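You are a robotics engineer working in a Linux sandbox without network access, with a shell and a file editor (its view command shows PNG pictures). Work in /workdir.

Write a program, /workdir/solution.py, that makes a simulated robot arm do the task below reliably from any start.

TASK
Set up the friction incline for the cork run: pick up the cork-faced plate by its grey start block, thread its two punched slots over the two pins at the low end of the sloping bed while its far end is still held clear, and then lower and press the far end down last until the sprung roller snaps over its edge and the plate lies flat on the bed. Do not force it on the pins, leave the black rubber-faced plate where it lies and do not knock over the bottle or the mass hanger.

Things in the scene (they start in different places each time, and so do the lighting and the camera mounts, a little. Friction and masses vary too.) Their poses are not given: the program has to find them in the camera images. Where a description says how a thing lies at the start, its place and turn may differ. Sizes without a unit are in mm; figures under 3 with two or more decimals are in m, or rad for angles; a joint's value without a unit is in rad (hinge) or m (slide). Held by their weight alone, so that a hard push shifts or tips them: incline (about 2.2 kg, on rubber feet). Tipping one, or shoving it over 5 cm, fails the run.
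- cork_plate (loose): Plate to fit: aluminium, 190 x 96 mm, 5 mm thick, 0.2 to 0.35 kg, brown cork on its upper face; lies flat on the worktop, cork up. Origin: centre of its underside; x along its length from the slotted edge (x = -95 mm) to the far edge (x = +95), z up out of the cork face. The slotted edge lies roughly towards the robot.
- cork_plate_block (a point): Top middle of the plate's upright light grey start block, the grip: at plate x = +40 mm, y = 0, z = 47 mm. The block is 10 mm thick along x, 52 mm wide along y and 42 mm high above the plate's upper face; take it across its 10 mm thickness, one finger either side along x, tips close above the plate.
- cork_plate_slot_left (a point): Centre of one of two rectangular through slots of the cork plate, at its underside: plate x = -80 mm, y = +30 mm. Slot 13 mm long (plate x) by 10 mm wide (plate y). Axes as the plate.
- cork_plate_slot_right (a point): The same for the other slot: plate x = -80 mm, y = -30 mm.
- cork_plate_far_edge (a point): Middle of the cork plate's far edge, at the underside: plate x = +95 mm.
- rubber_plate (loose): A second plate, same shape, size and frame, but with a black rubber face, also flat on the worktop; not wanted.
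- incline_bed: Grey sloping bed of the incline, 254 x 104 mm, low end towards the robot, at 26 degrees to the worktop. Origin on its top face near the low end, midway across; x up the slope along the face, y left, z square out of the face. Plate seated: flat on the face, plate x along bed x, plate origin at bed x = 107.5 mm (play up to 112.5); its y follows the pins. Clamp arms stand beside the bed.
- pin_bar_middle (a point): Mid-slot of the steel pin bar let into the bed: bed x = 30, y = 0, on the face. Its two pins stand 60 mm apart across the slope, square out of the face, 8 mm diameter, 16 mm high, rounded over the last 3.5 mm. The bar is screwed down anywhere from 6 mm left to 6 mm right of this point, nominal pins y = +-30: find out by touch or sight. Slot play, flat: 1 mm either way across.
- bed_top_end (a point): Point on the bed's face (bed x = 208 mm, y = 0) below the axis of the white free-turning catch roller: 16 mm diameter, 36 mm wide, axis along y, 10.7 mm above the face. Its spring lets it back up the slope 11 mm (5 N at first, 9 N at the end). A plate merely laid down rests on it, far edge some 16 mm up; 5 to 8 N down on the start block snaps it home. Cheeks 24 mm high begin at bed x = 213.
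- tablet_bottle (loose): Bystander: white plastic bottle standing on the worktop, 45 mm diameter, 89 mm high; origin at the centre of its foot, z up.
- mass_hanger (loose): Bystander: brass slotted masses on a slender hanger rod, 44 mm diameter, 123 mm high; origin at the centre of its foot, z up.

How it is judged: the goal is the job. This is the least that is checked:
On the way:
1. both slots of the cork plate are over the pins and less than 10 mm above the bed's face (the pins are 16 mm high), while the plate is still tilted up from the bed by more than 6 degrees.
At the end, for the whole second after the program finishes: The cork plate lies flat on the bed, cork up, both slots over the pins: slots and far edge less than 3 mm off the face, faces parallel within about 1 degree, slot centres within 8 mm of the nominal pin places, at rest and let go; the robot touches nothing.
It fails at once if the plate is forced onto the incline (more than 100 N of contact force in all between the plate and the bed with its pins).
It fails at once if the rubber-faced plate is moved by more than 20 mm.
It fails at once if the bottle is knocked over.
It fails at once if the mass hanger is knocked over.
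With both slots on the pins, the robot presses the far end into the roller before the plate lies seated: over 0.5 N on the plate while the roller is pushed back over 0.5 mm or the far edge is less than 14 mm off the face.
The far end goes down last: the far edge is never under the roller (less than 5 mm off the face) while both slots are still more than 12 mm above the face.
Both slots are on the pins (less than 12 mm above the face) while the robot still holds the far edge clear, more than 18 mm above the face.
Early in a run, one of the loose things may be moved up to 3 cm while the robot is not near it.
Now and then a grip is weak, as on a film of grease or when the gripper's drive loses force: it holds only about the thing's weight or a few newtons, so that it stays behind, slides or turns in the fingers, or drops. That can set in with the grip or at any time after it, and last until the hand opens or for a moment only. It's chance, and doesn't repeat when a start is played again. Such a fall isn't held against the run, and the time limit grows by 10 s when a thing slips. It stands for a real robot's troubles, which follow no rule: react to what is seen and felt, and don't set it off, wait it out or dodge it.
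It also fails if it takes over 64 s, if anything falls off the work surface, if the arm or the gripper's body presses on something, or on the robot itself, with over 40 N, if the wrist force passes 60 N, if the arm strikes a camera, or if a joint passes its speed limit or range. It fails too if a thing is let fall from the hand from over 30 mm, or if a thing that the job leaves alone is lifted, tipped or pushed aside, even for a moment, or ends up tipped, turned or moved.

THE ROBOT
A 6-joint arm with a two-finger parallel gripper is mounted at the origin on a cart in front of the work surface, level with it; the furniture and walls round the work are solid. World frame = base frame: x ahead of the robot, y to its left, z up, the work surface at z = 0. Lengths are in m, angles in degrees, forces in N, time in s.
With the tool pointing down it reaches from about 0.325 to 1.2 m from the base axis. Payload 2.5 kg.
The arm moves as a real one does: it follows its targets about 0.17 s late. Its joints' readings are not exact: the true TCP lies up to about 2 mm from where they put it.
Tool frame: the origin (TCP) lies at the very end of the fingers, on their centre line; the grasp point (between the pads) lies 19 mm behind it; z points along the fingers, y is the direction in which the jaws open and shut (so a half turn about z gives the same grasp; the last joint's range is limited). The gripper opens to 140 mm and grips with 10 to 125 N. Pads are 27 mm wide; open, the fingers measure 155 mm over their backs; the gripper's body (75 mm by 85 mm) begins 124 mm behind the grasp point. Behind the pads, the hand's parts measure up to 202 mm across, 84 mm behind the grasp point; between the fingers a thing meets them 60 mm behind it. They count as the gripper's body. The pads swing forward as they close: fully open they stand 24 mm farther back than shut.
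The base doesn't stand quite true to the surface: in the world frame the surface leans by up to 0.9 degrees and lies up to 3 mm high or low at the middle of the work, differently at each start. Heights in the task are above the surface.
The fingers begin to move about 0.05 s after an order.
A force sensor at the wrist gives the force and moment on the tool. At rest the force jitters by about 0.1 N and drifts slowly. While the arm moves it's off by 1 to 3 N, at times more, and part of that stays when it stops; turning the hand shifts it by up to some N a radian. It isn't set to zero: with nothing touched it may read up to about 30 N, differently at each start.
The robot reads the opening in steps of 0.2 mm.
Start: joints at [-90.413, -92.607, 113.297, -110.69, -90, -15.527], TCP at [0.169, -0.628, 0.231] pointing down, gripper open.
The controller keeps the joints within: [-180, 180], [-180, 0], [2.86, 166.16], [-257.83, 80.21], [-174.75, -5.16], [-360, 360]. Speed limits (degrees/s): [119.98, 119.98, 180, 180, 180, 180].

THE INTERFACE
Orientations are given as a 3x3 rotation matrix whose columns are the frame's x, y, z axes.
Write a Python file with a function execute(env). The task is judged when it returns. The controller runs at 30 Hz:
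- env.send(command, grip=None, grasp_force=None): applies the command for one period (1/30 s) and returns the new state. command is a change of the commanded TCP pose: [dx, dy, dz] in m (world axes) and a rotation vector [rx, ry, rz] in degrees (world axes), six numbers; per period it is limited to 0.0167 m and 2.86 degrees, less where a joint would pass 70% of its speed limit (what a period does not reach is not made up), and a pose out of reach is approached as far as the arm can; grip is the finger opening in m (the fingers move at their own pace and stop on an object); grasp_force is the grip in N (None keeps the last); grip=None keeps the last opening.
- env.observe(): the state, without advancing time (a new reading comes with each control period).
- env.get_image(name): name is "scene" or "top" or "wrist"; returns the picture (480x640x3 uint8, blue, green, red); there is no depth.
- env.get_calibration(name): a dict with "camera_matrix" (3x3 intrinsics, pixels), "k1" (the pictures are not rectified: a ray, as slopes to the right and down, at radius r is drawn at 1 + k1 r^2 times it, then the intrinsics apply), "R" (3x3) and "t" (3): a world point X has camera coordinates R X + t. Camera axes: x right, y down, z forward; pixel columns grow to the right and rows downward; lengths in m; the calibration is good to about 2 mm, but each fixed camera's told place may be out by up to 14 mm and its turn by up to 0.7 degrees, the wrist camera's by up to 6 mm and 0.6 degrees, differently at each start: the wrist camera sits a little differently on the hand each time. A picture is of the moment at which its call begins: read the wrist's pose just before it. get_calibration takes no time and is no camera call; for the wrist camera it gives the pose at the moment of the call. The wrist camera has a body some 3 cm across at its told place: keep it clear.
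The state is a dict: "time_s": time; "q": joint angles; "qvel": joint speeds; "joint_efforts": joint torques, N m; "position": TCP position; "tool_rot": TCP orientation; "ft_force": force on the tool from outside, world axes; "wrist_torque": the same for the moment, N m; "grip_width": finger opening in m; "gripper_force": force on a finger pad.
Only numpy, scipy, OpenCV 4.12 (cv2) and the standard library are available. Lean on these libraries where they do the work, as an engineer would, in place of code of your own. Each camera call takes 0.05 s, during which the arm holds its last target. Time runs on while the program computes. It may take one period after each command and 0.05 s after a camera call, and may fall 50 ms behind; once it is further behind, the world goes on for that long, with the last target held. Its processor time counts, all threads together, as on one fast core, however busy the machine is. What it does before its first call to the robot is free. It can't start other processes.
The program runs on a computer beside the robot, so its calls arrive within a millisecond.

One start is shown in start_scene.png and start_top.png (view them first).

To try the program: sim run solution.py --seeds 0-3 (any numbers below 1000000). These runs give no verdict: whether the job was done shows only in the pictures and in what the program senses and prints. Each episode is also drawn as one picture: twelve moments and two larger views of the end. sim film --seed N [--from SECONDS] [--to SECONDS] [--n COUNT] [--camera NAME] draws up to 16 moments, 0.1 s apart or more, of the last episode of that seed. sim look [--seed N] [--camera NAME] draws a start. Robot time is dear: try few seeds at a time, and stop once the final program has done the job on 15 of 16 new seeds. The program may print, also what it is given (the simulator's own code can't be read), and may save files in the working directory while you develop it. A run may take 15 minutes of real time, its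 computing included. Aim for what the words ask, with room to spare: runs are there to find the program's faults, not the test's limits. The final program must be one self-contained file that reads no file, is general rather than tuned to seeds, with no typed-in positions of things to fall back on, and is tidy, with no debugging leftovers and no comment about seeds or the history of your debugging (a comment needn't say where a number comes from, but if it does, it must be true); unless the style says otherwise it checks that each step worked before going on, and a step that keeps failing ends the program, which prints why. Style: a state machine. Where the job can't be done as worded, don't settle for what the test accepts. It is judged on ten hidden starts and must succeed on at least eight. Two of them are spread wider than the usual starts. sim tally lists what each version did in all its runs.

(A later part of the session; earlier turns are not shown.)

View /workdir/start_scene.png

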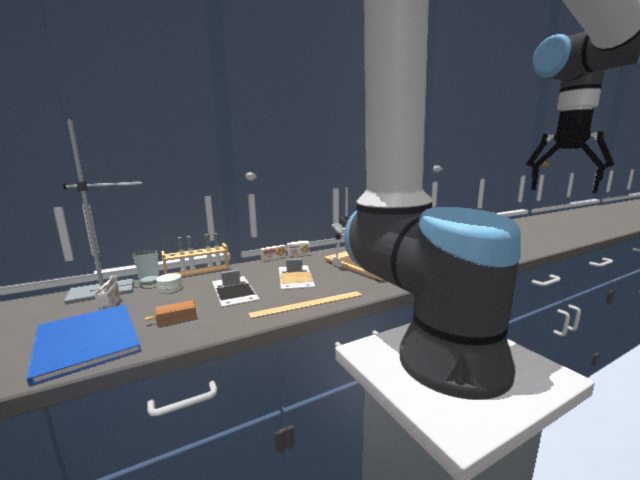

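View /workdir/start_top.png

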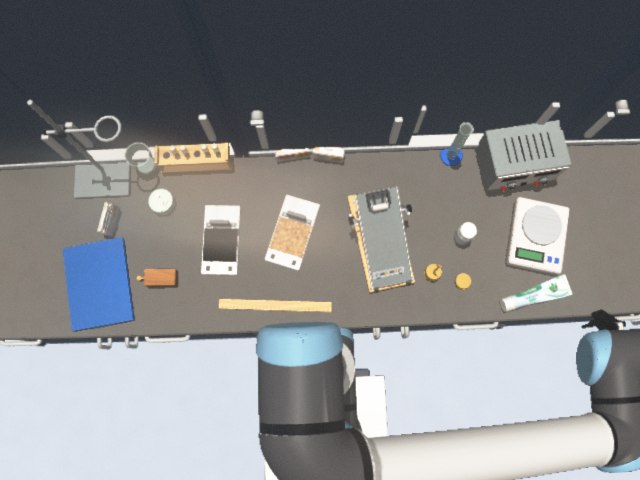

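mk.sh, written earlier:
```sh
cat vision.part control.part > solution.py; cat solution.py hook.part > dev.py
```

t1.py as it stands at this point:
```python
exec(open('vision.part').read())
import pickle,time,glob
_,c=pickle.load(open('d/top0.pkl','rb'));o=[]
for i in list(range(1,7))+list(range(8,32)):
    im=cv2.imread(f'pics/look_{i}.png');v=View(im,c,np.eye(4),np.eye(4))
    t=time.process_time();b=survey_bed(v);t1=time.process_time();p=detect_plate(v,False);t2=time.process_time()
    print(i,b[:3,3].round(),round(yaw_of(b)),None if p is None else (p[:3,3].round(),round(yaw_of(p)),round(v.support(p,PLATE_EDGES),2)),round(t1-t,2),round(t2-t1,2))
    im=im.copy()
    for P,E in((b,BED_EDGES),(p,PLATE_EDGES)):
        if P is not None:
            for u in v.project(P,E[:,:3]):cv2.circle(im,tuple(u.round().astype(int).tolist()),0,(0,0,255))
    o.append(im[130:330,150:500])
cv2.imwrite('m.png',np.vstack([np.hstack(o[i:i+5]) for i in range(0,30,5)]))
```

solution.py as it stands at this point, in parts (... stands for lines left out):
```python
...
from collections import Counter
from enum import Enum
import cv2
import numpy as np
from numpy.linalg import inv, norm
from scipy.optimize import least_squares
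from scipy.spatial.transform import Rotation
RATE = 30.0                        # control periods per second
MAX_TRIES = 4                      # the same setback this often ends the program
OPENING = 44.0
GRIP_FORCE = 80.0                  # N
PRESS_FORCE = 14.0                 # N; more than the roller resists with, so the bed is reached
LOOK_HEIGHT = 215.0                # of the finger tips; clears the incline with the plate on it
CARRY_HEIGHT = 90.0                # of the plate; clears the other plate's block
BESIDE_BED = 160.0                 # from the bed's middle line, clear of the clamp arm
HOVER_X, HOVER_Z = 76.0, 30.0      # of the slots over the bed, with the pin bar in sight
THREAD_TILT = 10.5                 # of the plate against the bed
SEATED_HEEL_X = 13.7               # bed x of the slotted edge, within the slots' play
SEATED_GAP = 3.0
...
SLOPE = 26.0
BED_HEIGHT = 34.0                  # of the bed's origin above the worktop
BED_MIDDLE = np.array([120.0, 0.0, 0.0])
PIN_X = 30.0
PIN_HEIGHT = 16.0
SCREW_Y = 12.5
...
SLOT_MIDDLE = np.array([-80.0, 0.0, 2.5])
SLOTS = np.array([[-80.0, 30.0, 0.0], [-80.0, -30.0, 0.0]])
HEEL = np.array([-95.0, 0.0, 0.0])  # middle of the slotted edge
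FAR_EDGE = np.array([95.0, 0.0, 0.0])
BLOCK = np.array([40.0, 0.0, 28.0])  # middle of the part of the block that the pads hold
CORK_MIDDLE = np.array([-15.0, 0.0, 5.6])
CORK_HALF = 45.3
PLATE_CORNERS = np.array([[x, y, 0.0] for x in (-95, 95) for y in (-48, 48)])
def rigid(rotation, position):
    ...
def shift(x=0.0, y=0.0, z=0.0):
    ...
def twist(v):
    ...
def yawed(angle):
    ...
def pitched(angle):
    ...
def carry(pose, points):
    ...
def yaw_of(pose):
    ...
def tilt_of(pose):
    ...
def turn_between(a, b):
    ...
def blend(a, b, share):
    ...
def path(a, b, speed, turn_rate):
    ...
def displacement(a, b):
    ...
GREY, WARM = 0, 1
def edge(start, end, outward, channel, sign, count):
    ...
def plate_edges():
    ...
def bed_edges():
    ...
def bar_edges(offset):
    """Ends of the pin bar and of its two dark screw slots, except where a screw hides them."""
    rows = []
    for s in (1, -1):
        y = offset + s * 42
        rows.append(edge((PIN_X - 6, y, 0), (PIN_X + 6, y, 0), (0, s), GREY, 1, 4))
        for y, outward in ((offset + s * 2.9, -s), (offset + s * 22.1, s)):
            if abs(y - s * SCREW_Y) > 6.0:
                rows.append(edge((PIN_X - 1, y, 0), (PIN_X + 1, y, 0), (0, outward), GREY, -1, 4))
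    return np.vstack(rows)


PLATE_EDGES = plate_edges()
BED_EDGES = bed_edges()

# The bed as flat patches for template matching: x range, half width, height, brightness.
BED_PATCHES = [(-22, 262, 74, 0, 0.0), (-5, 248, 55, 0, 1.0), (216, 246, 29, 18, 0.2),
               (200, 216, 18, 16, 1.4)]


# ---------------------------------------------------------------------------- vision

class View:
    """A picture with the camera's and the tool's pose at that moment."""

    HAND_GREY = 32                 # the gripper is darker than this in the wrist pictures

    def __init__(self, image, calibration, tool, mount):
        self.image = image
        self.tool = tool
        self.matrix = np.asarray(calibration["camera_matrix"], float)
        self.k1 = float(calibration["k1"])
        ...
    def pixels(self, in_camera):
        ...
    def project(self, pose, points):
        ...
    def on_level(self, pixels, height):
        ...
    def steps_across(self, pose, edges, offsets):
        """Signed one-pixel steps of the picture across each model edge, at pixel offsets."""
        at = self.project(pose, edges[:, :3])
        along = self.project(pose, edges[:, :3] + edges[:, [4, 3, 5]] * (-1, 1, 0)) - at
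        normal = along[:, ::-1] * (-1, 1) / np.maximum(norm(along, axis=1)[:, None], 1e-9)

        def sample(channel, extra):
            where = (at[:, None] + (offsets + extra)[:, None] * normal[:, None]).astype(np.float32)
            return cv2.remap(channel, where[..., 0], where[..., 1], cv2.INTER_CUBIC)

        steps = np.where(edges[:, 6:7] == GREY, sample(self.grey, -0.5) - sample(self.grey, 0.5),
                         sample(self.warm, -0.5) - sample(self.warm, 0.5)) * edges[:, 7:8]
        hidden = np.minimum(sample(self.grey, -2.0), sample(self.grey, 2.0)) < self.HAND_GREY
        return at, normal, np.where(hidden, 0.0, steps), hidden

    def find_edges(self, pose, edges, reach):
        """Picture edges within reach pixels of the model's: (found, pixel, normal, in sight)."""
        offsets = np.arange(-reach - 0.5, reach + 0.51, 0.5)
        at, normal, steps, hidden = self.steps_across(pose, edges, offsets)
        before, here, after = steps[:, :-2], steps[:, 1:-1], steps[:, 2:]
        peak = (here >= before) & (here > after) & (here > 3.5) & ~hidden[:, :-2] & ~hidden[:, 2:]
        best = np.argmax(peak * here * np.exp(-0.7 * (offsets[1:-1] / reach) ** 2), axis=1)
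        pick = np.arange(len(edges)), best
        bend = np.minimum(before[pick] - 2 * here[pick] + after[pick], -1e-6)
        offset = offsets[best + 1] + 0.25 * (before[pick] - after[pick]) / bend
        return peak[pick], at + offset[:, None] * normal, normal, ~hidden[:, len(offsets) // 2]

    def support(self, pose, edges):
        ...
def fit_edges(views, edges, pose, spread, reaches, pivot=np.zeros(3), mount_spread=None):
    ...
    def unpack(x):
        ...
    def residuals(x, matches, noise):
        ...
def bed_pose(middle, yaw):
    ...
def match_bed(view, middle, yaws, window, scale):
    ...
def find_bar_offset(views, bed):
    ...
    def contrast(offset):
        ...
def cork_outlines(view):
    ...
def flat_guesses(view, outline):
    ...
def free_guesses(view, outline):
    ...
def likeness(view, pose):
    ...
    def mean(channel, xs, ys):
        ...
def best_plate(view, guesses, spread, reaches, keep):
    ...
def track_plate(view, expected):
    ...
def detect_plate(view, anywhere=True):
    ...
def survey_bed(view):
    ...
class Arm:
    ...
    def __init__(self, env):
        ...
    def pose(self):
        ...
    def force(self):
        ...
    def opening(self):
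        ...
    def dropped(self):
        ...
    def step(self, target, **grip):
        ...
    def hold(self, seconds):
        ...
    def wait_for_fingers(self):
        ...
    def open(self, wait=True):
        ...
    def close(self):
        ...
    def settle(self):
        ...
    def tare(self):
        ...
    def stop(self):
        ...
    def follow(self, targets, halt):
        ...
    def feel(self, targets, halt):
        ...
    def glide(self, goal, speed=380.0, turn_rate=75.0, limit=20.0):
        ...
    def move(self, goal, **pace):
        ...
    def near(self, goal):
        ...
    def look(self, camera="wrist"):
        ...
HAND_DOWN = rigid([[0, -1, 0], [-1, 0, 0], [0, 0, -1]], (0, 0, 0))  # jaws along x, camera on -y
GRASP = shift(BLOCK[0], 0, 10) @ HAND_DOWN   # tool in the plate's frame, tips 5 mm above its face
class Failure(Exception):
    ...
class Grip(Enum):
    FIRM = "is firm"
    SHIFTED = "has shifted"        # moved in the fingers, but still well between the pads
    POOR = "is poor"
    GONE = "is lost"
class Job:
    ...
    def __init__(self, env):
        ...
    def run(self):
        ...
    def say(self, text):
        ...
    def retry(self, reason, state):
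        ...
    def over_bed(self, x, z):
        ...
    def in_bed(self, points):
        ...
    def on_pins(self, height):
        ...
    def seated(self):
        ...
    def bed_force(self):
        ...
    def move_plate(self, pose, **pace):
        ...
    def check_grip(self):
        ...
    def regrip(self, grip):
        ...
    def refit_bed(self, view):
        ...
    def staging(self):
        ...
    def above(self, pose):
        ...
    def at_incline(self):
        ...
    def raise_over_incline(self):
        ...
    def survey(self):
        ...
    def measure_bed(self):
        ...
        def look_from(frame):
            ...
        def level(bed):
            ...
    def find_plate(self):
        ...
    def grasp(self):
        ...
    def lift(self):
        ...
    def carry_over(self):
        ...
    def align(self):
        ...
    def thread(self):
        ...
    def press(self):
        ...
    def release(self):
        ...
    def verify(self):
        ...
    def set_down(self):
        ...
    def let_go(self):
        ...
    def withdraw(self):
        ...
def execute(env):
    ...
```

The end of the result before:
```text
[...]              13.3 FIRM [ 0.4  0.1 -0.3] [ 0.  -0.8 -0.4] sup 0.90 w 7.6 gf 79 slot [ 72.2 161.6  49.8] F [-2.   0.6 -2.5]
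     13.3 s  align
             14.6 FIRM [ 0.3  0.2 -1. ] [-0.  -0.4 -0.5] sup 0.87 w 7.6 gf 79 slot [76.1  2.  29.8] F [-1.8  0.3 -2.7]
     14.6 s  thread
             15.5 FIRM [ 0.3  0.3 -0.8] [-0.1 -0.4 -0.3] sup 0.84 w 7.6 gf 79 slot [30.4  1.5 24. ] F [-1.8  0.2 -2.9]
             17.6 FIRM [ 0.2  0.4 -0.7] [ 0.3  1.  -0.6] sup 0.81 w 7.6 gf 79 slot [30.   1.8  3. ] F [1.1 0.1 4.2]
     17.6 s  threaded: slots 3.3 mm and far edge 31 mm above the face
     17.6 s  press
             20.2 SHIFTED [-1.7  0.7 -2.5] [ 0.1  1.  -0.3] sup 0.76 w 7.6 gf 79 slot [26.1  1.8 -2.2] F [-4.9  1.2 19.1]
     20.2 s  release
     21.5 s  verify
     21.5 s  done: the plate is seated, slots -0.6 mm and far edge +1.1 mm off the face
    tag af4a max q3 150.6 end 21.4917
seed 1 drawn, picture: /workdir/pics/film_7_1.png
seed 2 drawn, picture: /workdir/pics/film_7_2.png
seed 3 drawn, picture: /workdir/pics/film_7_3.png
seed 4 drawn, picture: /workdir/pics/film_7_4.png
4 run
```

```bash
cd /workdir; mv d/run_af4a.pkl d/run_s4.pkl; sed -i "s/\['camera_matrix'\], 2)/['t'], 5)/" hook.part; sh mk.sh; echo "MAX_TRIES=1" >> dev.py; sim run dev.py --seeds 1 | tail -12; ls d/*.pkl
```

View /workdir/pics/film_7_1.png

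```text
     14.9 s  thread
             15.9 FIRM [-0.1  0.   0.2] [-0.8 -1.1 -0.5] sup 0.86 w 7.6 gf 80 slot [30.4 -2.  23.8] F [-2.   0.  -2.2]
             18.0 FIRM [-0.6  0.2  0.7] [-0.5 -0.6 -0.6] sup 0.81 w 7.6 gf 80 slot [29.6 -1.9  1.6] F [0.9 0.2 4.3]
     18.0 s  threaded: slots 1.8 mm and far edge 32 mm above the face
     18.0 s  press
             20.0 FIRM [-0.3  0.6  0.5] [ 0.  -0.8 -0.6] sup 0.85 w 7.6 gf 81 slot [28.6 -1.5 -1.1] F [-2.3  0.4  9.8]
     20.0 s  release
     21.3 s  verify
     21.3 s  done: the plate is seated, slots +0.1 mm and far edge +0.8 mm off the face
    tag 871b max q3 150.0 end 21.275
seed 1 drawn, picture: /workdir/pics/film_8_1.png
1 run
d/e1.pkl
d/run_871b.pkl
d/run_s4.pkl
d/top0.pkl
```

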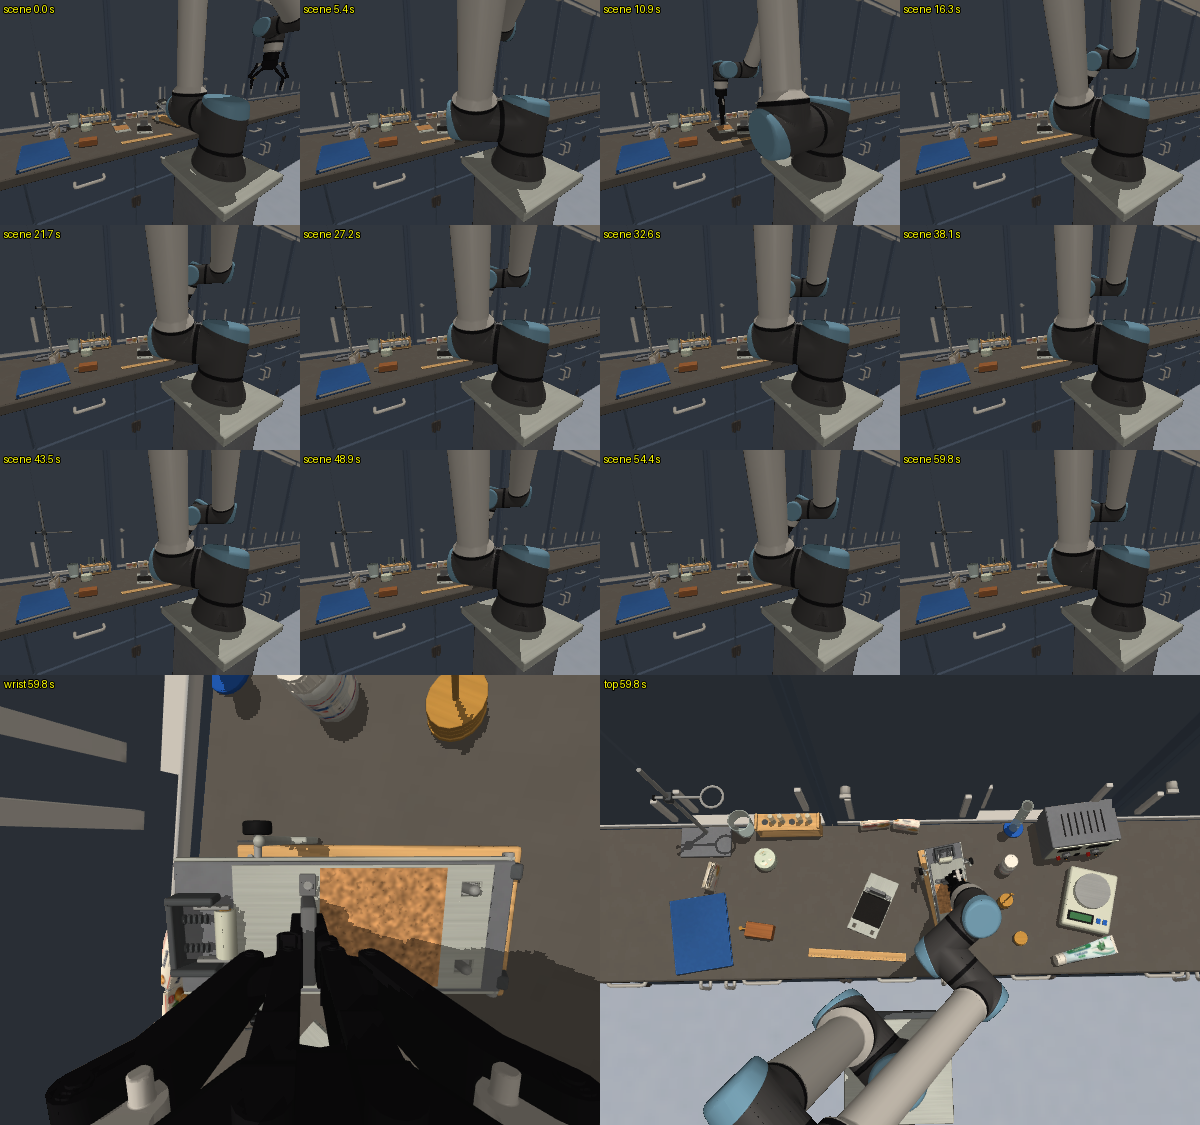

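```bash
cd /workdir; cat > rp.py <<'E'
exec(open('solution.py').read())
import pickle,sys
np.set_printoptions(suppress=True,precision=2,linewidth=200)
def load(tag):
    shots,log=pickle.load(open(f'd/run_{tag}.pkl','rb'))
    P=lambda s:rigid(s['tool_rot'],s['position']*1e3)
    V=[View(s[1],s[2],P(s[3]),np.eye(4)) for s in shots]
    bed=survey_bed(V[0]);sp=(10,10,10,1,1,3)
    bed=bed_pose(*match_bed(V[1],carry(bed,BED_MIDDLE),yaw_of(bed)+np.array([-3,0,3]),(60,60),.5))
    bed,_=fit_edges(V[1:2],BED_EDGES,bed,sp,(8,5,3),BED_MIDDLE)
    bed,m=fit_edges(V[1:4],BED_EDGES,bed,sp,(14,9,5,3,2),BED_MIDDLE,(4,4,4,.5,.5,.7))
    for v in V[1:]:v.camera=v.told@m
    return shots,log,V,bed,m,P
def overlay(v,pose,E,k=3,box=(180,140,400,220)):
    x,y,w,h=box;im=cv2.resize(v.image[y:y+h,x:x+w],None,fx=k,fy=k,interpolation=cv2.INTER_CUBIC)
    f,px,n,vis=v.find_edges(pose,E,2);at=v.project(pose,E[:,:3])
    for a,p,ff,vv in zip(at,px,f,vis):
        q=lambda u:tuple(((u-(x,y)+.5)*k-.5).round().astype(int).tolist())
        cv2.circle(im,q(a),1,(0,255,0) if ff else (0,0,255) if vv else (255,0,0),-1)
        if ff:cv2.line(im,q(a),q(a+(p-a)*8),(255,0,255))
    return im
E
cat > t3.py <<'E'
exec(open('rp.py').read())
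o=[]
for tag in('871b','s4'):
    shots,log,V,bed,m,P=load(tag);print(bed[:3,3],m[:3,3],turn_between(np.eye(4),m))
    ih=inv(GRASP)
    for i in range(6,len(V)-1):
        p=track_plate(V[i],V[i].tool@ih);ih=inv(V[i].tool)@p;d=GRASP@ih
        print(i,d[:3,3],turn_between(np.eye(4),d),carry(inv(bed)@p,np.array([HEEL,FAR_EDGE])).ravel())
        if i in(9,10,12,13):o.append(overlay(V[i],p,PLATE_EDGES,2,(160,160,420,200)))
        if i==11:ih0=ih
    t=shots[13][3]['time_s']
    for s in log:
        if t-1.2<s['time_s']<t+.2:print(round(s['time_s'],2),carry(inv(bed)@P(s)@ih0,np.array([HEEL,FAR_EDGE]))[:,2],(s['ft_force']-shots[11][3]['ft_force'])@bed[:3,:3])
cv2.imwrite('m.png',np.hstack([np.vstack(o[:4]),np.vstack(o[4:])]))
E
python3 t3.py
```

View /workdir/m.png

```text
[ 425.35 -185.12   35.96] [ 3.58 -1.61  1.32] [ 0.25 -0.    0.76]
6 [-0.15 -0.04  0.47] [-0.41 -0.89 -0.64] [ 104.14  358.57  -92.25  268.34  301.65 -169.07]
7 [ 0.05 -0.13  0.29] [-0.53 -1.19 -0.6 ] [ 112.14  358.3   -75.01  276.77  301.51 -151.  ]
8 [ 0.04 -0.09  0.35] [-0.38 -1.25 -0.59] [142.22 358.42 -12.29 306.93 301.67 -88.12]
9 [ 1.51 -0.62  4.4 ] [-1.03 -2.09 -0.5 ] [ 58.81 157.34  49.64 245.12 157.54  86.88]
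10 [-0.04  0.01  0.55] [-0.72 -1.26 -0.58] [ 60.22  -0.9   24.52 247.51  -1.26  56.47]
11 [-0.08  0.03  0.19] [-0.79 -1.06 -0.53] [ 16.18  -1.67  21.47 203.14  -1.78  55.34]
12 [-0.57  0.22  0.74] [-0.54 -0.58 -0.64] [ 15.42  -1.48  -0.66 202.53  -2.08  32.31]
13 [-0.33  0.64  0.47] [ 0.01 -0.85 -0.65] [ 14.13  -1.13  -1.11 204.09  -1.47   2.8 ]
18.82 [-1.9  21.53] [ 1.2  -0.02  4.49]
18.86 [-1.9  20.88] [-2.23  0.71 11.63]
18.89 [-1.82 20.29] [-4.25  1.52 14.42]
18.93 [-1.83 19.59] [-4.32  1.05 11.92]
18.96 [-1.85 18.9 ] [-4.78  0.28 10.49]
18.99 [-1.85 18.22] [-5.1   0.18  9.1 ]
19.02 [-1.88 17.51] [-5.16 -0.37  8.08]
19.06 [-1.94 16.78] [-5.63 -0.88  6.69]
19.09 [-1.95 16.1 ] [-5.55 -1.22  5.8 ]
19.12 [-1.98 15.4 ] [-5.91 -1.67  4.92]
19.16 [-2.  14.7] [-6.04 -1.75  4.53]
19.19 [-2.02 14.02] [-5.79 -1.82  3.89]
19.23 [-2.04 13.34] [-5.34 -1.88  3.53]
19.26 [-2.06 12.65] [-5.39 -2.12  3.25]
19.29 [-2.07 11.99] [-5.38 -1.78  3.08]
19.32 [-2.07 11.33] [-5.36 -2.11  3.53]
19.36 [-2.09 10.66] [-5.42 -1.8   3.39]
19.39 [-2.1 10. ] [-5.23 -2.14  3.4 ]
19.43 [-2.09  9.35] [-4.97 -1.84  3.33]
19.46 [-2.07  8.72] [-5.17 -2.07  2.84]
19.49 [-2.11  8.02] [-5.34 -1.98  2.29]
19.52 [-2.11  7.36] [-5.32 -2.16  1.55]
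19.56 [-2.12  6.68] [-5.19 -2.19  0.63]
19.59 [-2.15  5.99] [-5.09 -2.38  0.09]
19.62 [-2.15  5.41] [-4.94 -2.   -0.47]
19.66 [-2.2   4.84] [-5.11 -2.23 -1.05]
19.69 [-2.17  4.43] [-4.73 -2.6  -1.65]
19.73 [-2.13  4.08] [-6.62 -2.31  4.52]
19.76 [-2.06  3.8 ] [-7.2  -1.91  8.58]
19.79 [-2.    3.53] [-8.01 -1.62 12.13]
19.82 [-1.92  3.34] [-6.11 -0.2  12.34]
19.86 [-1.86  3.14] [-6.64  0.75 15.06]
19.89 [-1.82  2.92] [-6.39  1.84 17.22]
19.93 [-1.73  2.82] [-5.38  2.06 15.83]
19.96 [-1.72  2.81] [-4.46  1.8  14.46]
19.99 [-1.74  2.88] [-2.19  0.33  9.9 ]
20.07 [-1.8   2.96] [-2.54 -0.67  7.44]
20.11 [-1.81  2.99] [-2.96  0.29  1.45]
20.14 [-1.9   2.95] [1.64 0.01 2.72]
20.18 [-1.86  3.07] [1.61 0.08 2.77]
[ 425.35 -185.12   36.  ] [ 3.6  -1.63  1.32] [ 0.25 -0.    0.75]
6 [-0.29  0.02  0.72] [ 0.02 -0.84 -0.65] [ 104.    358.7   -92.09  268.31  301.78 -168.65]
7 [-0.02  0.    0.52] [ 0.16 -1.2  -0.59] [ 112.01  358.43  -75.06  276.85  301.68 -150.6 ]
8 [ 0.02 -0.03  0.45] [ 0.13 -1.13 -0.57] [142.23 358.48 -12.26 306.97 301.78 -88.06]
9 [-0.24 -0.08 -0.28] [-0.23 -0.7  -0.59] [ 57.47 158.03  46.74 244.59 157.84  79.75]
10 [0.   0.03 0.61] [-0.21 -1.01 -0.57] [ 59.94  -1.07  24.17 247.58  -0.89  54.02]
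11 [-0.12  0.14  0.28] [-0.34 -0.95 -0.52] [ 15.92  -1.62  20.98 202.92  -1.63  54.62]
12 [-0.61  0.2   0.95] [-0.01 -0.69 -0.62] [ 15.21  -1.51  -0.78 202.2   -2.06  32.89]
13 [-0.4   0.72  0.85] [ 0.5  -1.17 -0.66] [ 13.95  -1.09  -1.39 203.89  -1.47   3.56]
Traceback (most recent call last):
  File "/workdir/t3.py", line 7, in <module>
    p=track_plate(V[i],V[i].tool@ih);ih=inv(V[i].tool)@p;d=GRASP@ih
                                        ~~~~~~~~~~~~~~^~
ValueError: matmul: Input operand 1 does not have enough dimensions (has 0, gufunc core with signature (n?,k),(k,m?)->(n?,m?) requires 1)
```

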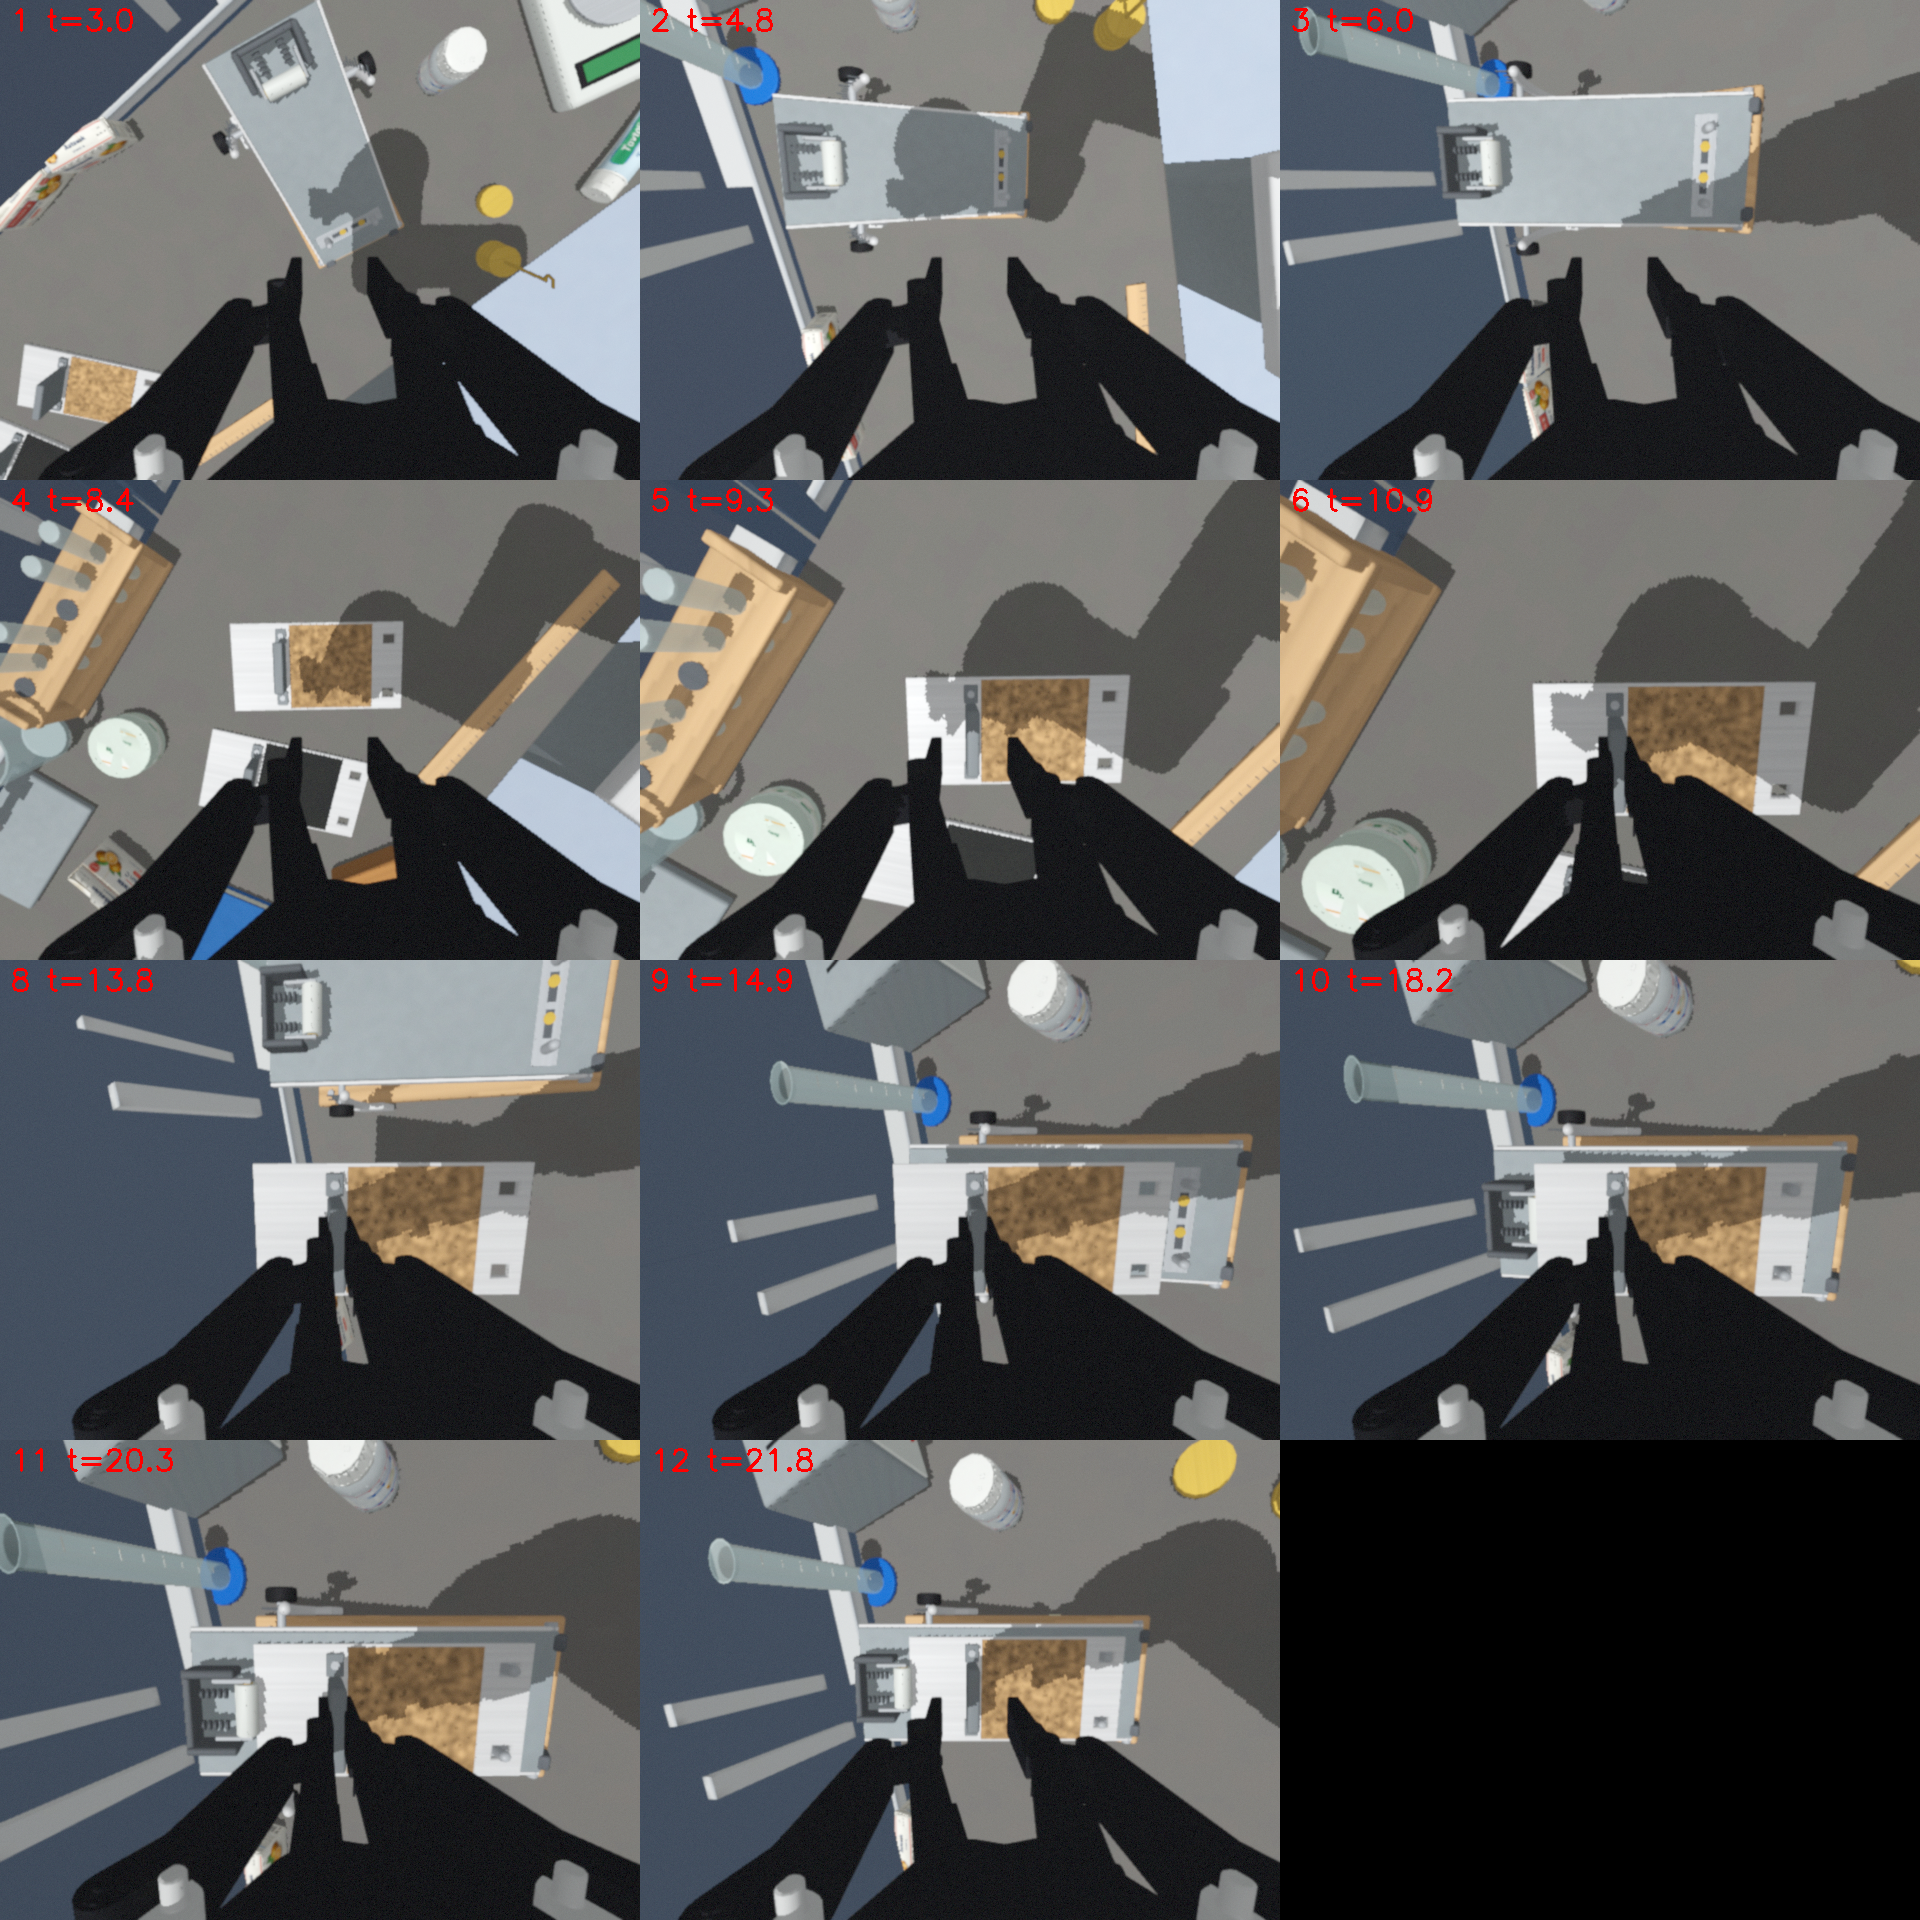

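```bash
cd /workdir; cat > t3.py <<'E'
exec(open('rp.py').read())
o=[]
for tag in('871b',):
    shots,log,V,bed,m,P=load(tag)
    p=detect_plate(V[4]);p,_=fit_edges(V[4:6],PLATE_EDGES,p,(5,5,5,3,3,2),(6,3,2))
    print(Rotation.from_matrix(p[:3,:3]).as_euler('ZYX',degrees=True),Rotation.from_matrix((bed@pitched(-26))[:3,:3]).as_euler('ZYX',degrees=True),(inv(p)@bed@pitched(-26))[2])
    o+=[overlay(V[5],p,PLATE_EDGES,3,(220,160,320,190))]
    ih=inv(GRASP)
    for i in range(6,len(V)-1):
        p=track_plate(V[i],V[i].tool@ih);ih=inv(V[i].tool)@p;d=GRASP@ih
        if i in(6,8,9,10,13):o.append(overlay(V[i],p,PLATE_EDGES,3,(230,170,320,190)))
cv2.imwrite('m.png',np.hstack([np.vstack(o[:3]),np.vstack(o[3:])]))
E
python3 t3.py
```

View /workdir/m.png

```text
[-5.95  0.5   0.9 ] [10.82  0.49  0.  ] [-0.   -0.02  1.   43.41]
```

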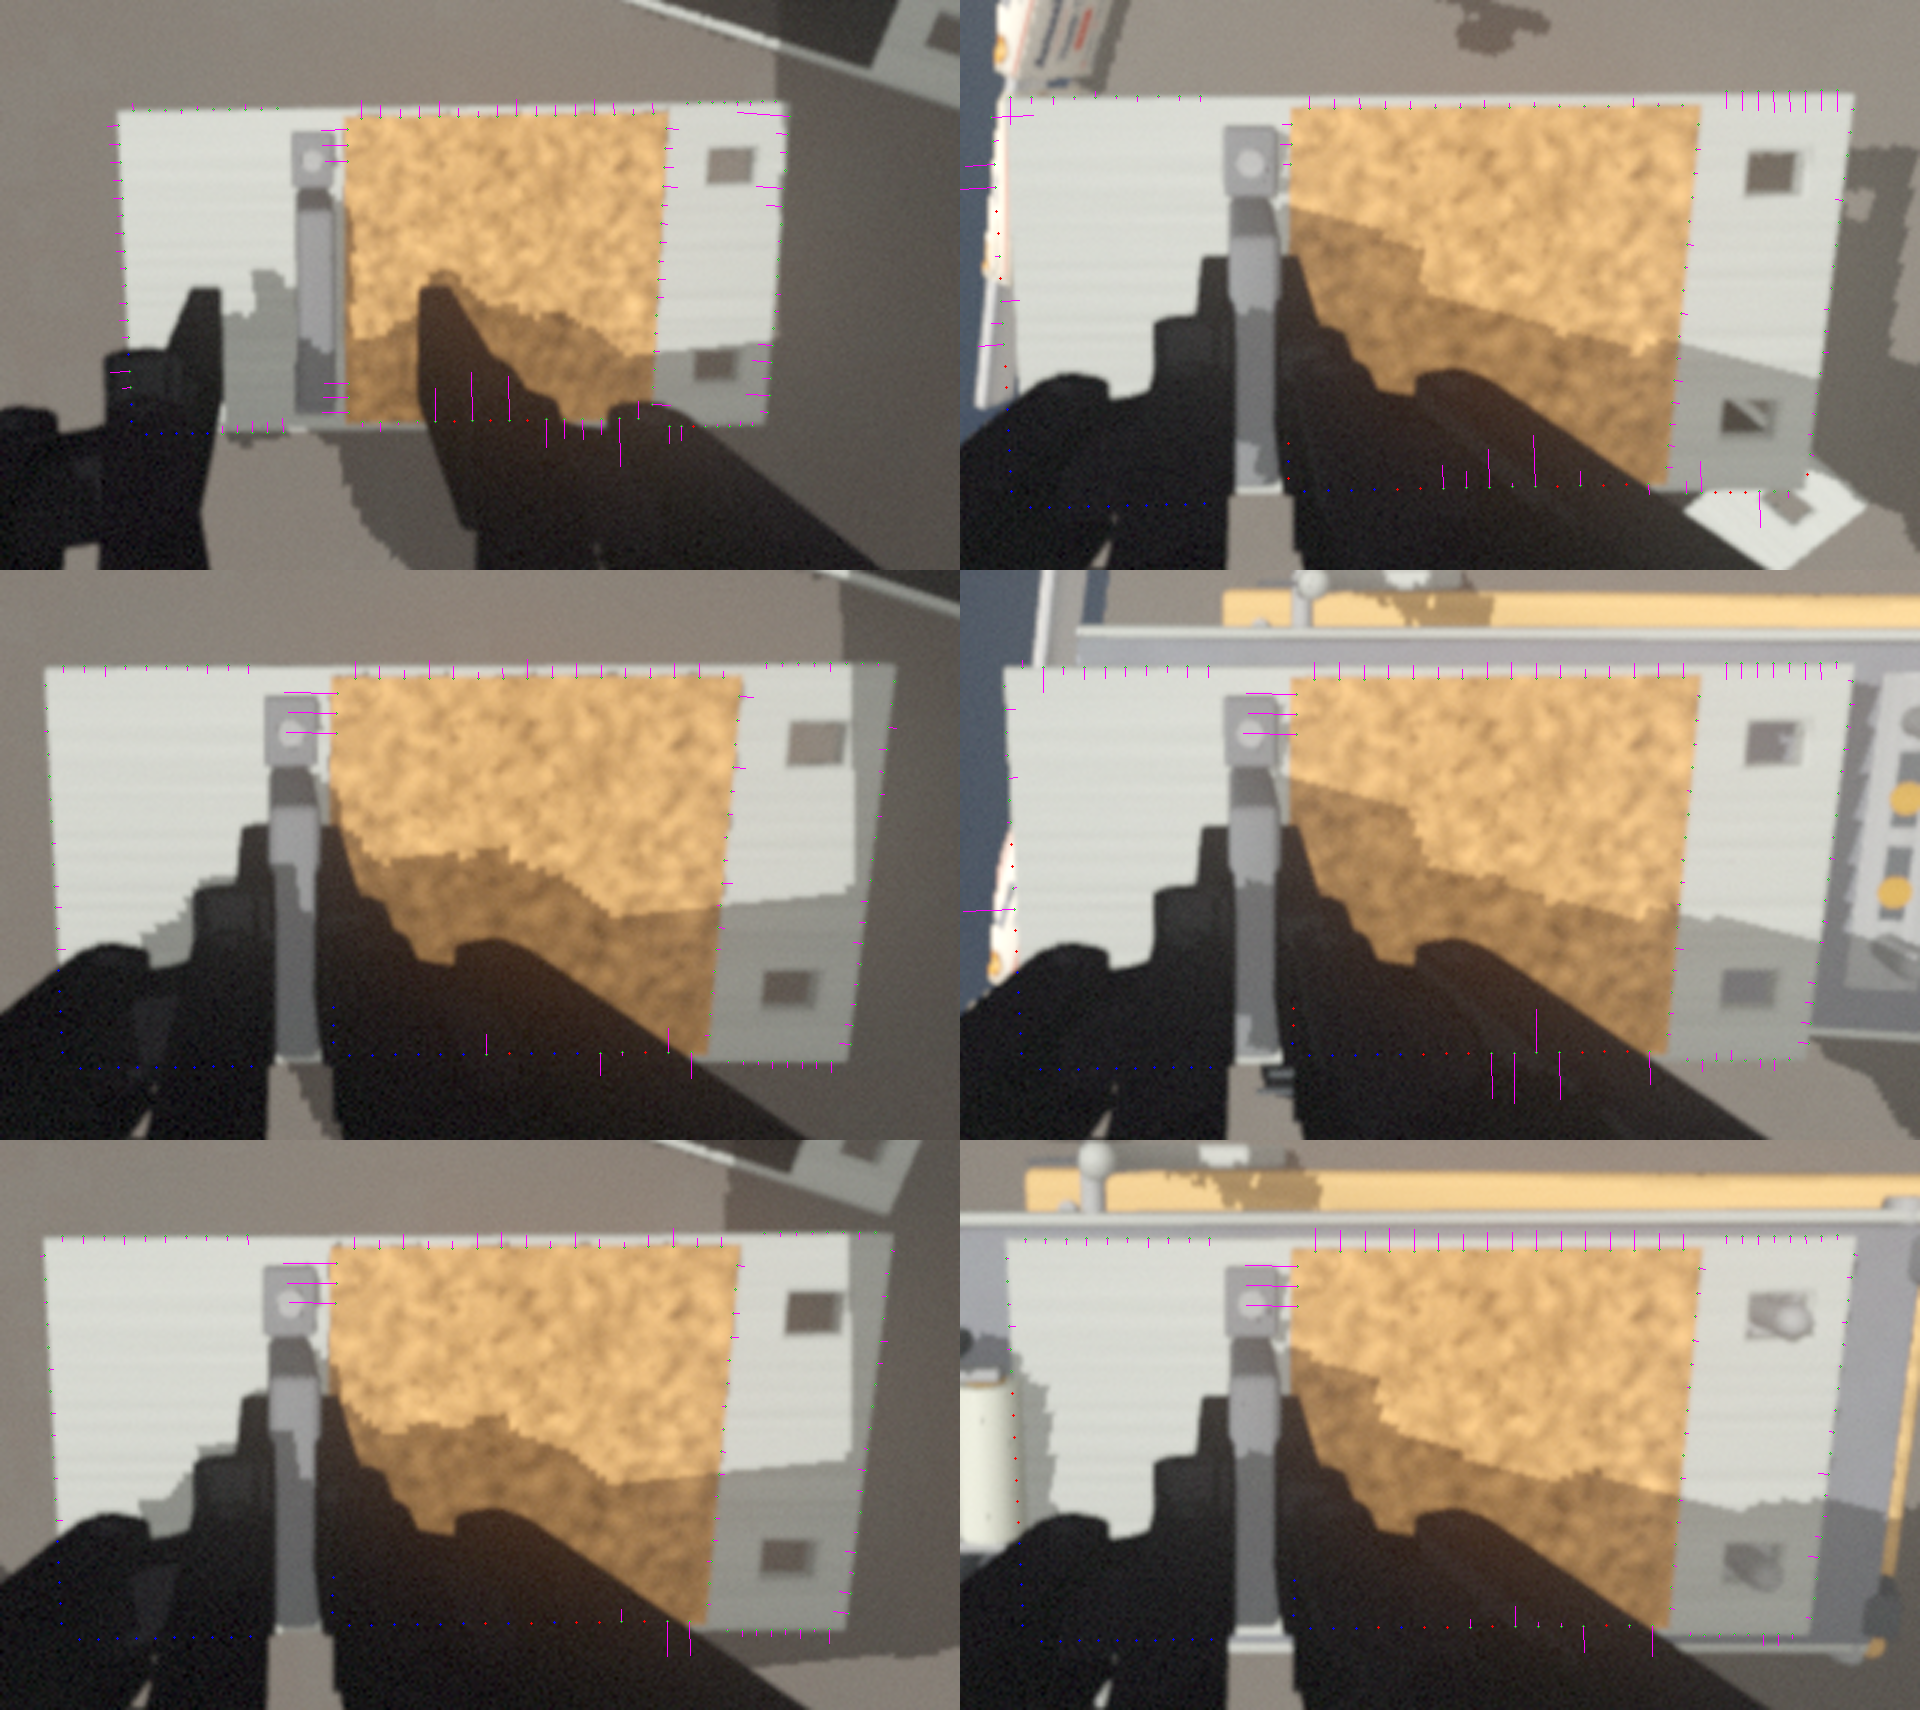

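```bash
cd /workdir; python3 - <<'E'
v=open('vision.part').read()
v=v.replace('''    HAND_GREY = 32                 # the gripper is darker than this in the wrist pictures
''','''    HAND_GREY, HAND_GLARE = 32, 62   # the black gripper is darker than this, without and with glare
''')
v=v.replace('''        hidden = np.minimum(sample(self.grey, -2.0), sample(self.grey, 2.0)) < self.HAND_GREY
''','''        sides = np.array([sample(self.grey, -2.0), sample(self.grey, 2.0)])
        hidden = (sides.min(0) < self.HAND_GREY) | (sides.max(0) < self.HAND_GLARE)
''')
v=v.replace('''        peak = (here >= before) & (here > after) & (here > 3.5) & ~hidden[:, :-2] & ~hidden[:, 2:]
''','''        strong = here > np.where(edges[:, 6:7] == GREY, 3.5, 8.0)
        peak = (here >= before) & (here > after) & strong & ~hidden[:, :-2] & ~hidden[:, 2:]
''')
open('vision.part','w').write(v)
E
sh mk.sh
cat > t4.py <<'E'
exec(open('rp.py').read())
def model(d):
    x0,x1,cy,z,bx,by=d
    rows=[edge((x0,-41,z),(x0,41,z),(-1,0),WARM,1,16)]
    for s in(1,-1):
        rows+=[edge((s*bx,-44,5),(s*bx,44,5),(s,0),GREY,1,18),edge((-91,s*by,5),(-66,s*by,5),(0,s),GREY,1,8),edge((50,s*by,5),(91,s*by,5),(0,s),GREY,1,10),
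               edge((-56,s*cy,z),(26,s*cy,z),(0,s),WARM,1,16),edge((x1,s*31,z),(x1,s*42,z),(1,0),WARM,1,5)]
    return np.vstack(rows)
d0=np.array([-60.3,31,45.3,5.6,95.2,48.2])
for tag in sys.argv[1:]:
    shots,log,V,bed,m,P=load(tag)
    p=detect_plate(V[4]);p,_=fit_edges(V[4:6],PLATE_EDGES,p,(5,5,5,3,3,2),(6,3,2))
    q=track_plate(V[-1],bed@shift(108.5,find_bar_offset(V[1:4],bed)))
    for nm,views,pose in(('table',V[4:6],p),('bed',V[-1:],q)):
        if nm=='bed':
            b,_=fit_edges(views,BED_EDGES,bed,(1.5,1.5,.7,.1,.1,.3),(4,2));r=inv(b)@q;pose=b@shift(r[0,3],r[1,3],0)@yawed(yaw_of(r))
        E=model(d0);M=[v.find_edges(pose,E,3) for v in views]
        sg=np.r_[[3,3,3,1,1,1] if nm=='table' else [3,3,.3,.03,.03,1],2,2,2,.3,.3,.3]
        def res(x):
            e=np.concatenate([((v.project(pose@twist(x[:6]),model(d0+x[6:])[:,:3])-px)*n).sum(1)[f] for v,(f,px,n,_) in zip(views,M)])/.3
            return np.r_[np.sign(e)*np.sqrt(np.log1p(e*e)),x/sg]
        x=least_squares(res,np.zeros(12)).x;print(tag,nm,x[:6],d0+x[6:])
E
python3 t4.py 871b
```

```text
871b table [ 0.2   0.18 -1.38 -0.31  0.5   0.01] [-61.1   30.8   45.78   5.47  95.52  48.41]
871b bed [ 0.17  0.15 -0.04  0.    0.01  0.03] [-60.86  30.9   45.82   5.48  95.02  48.28]
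```

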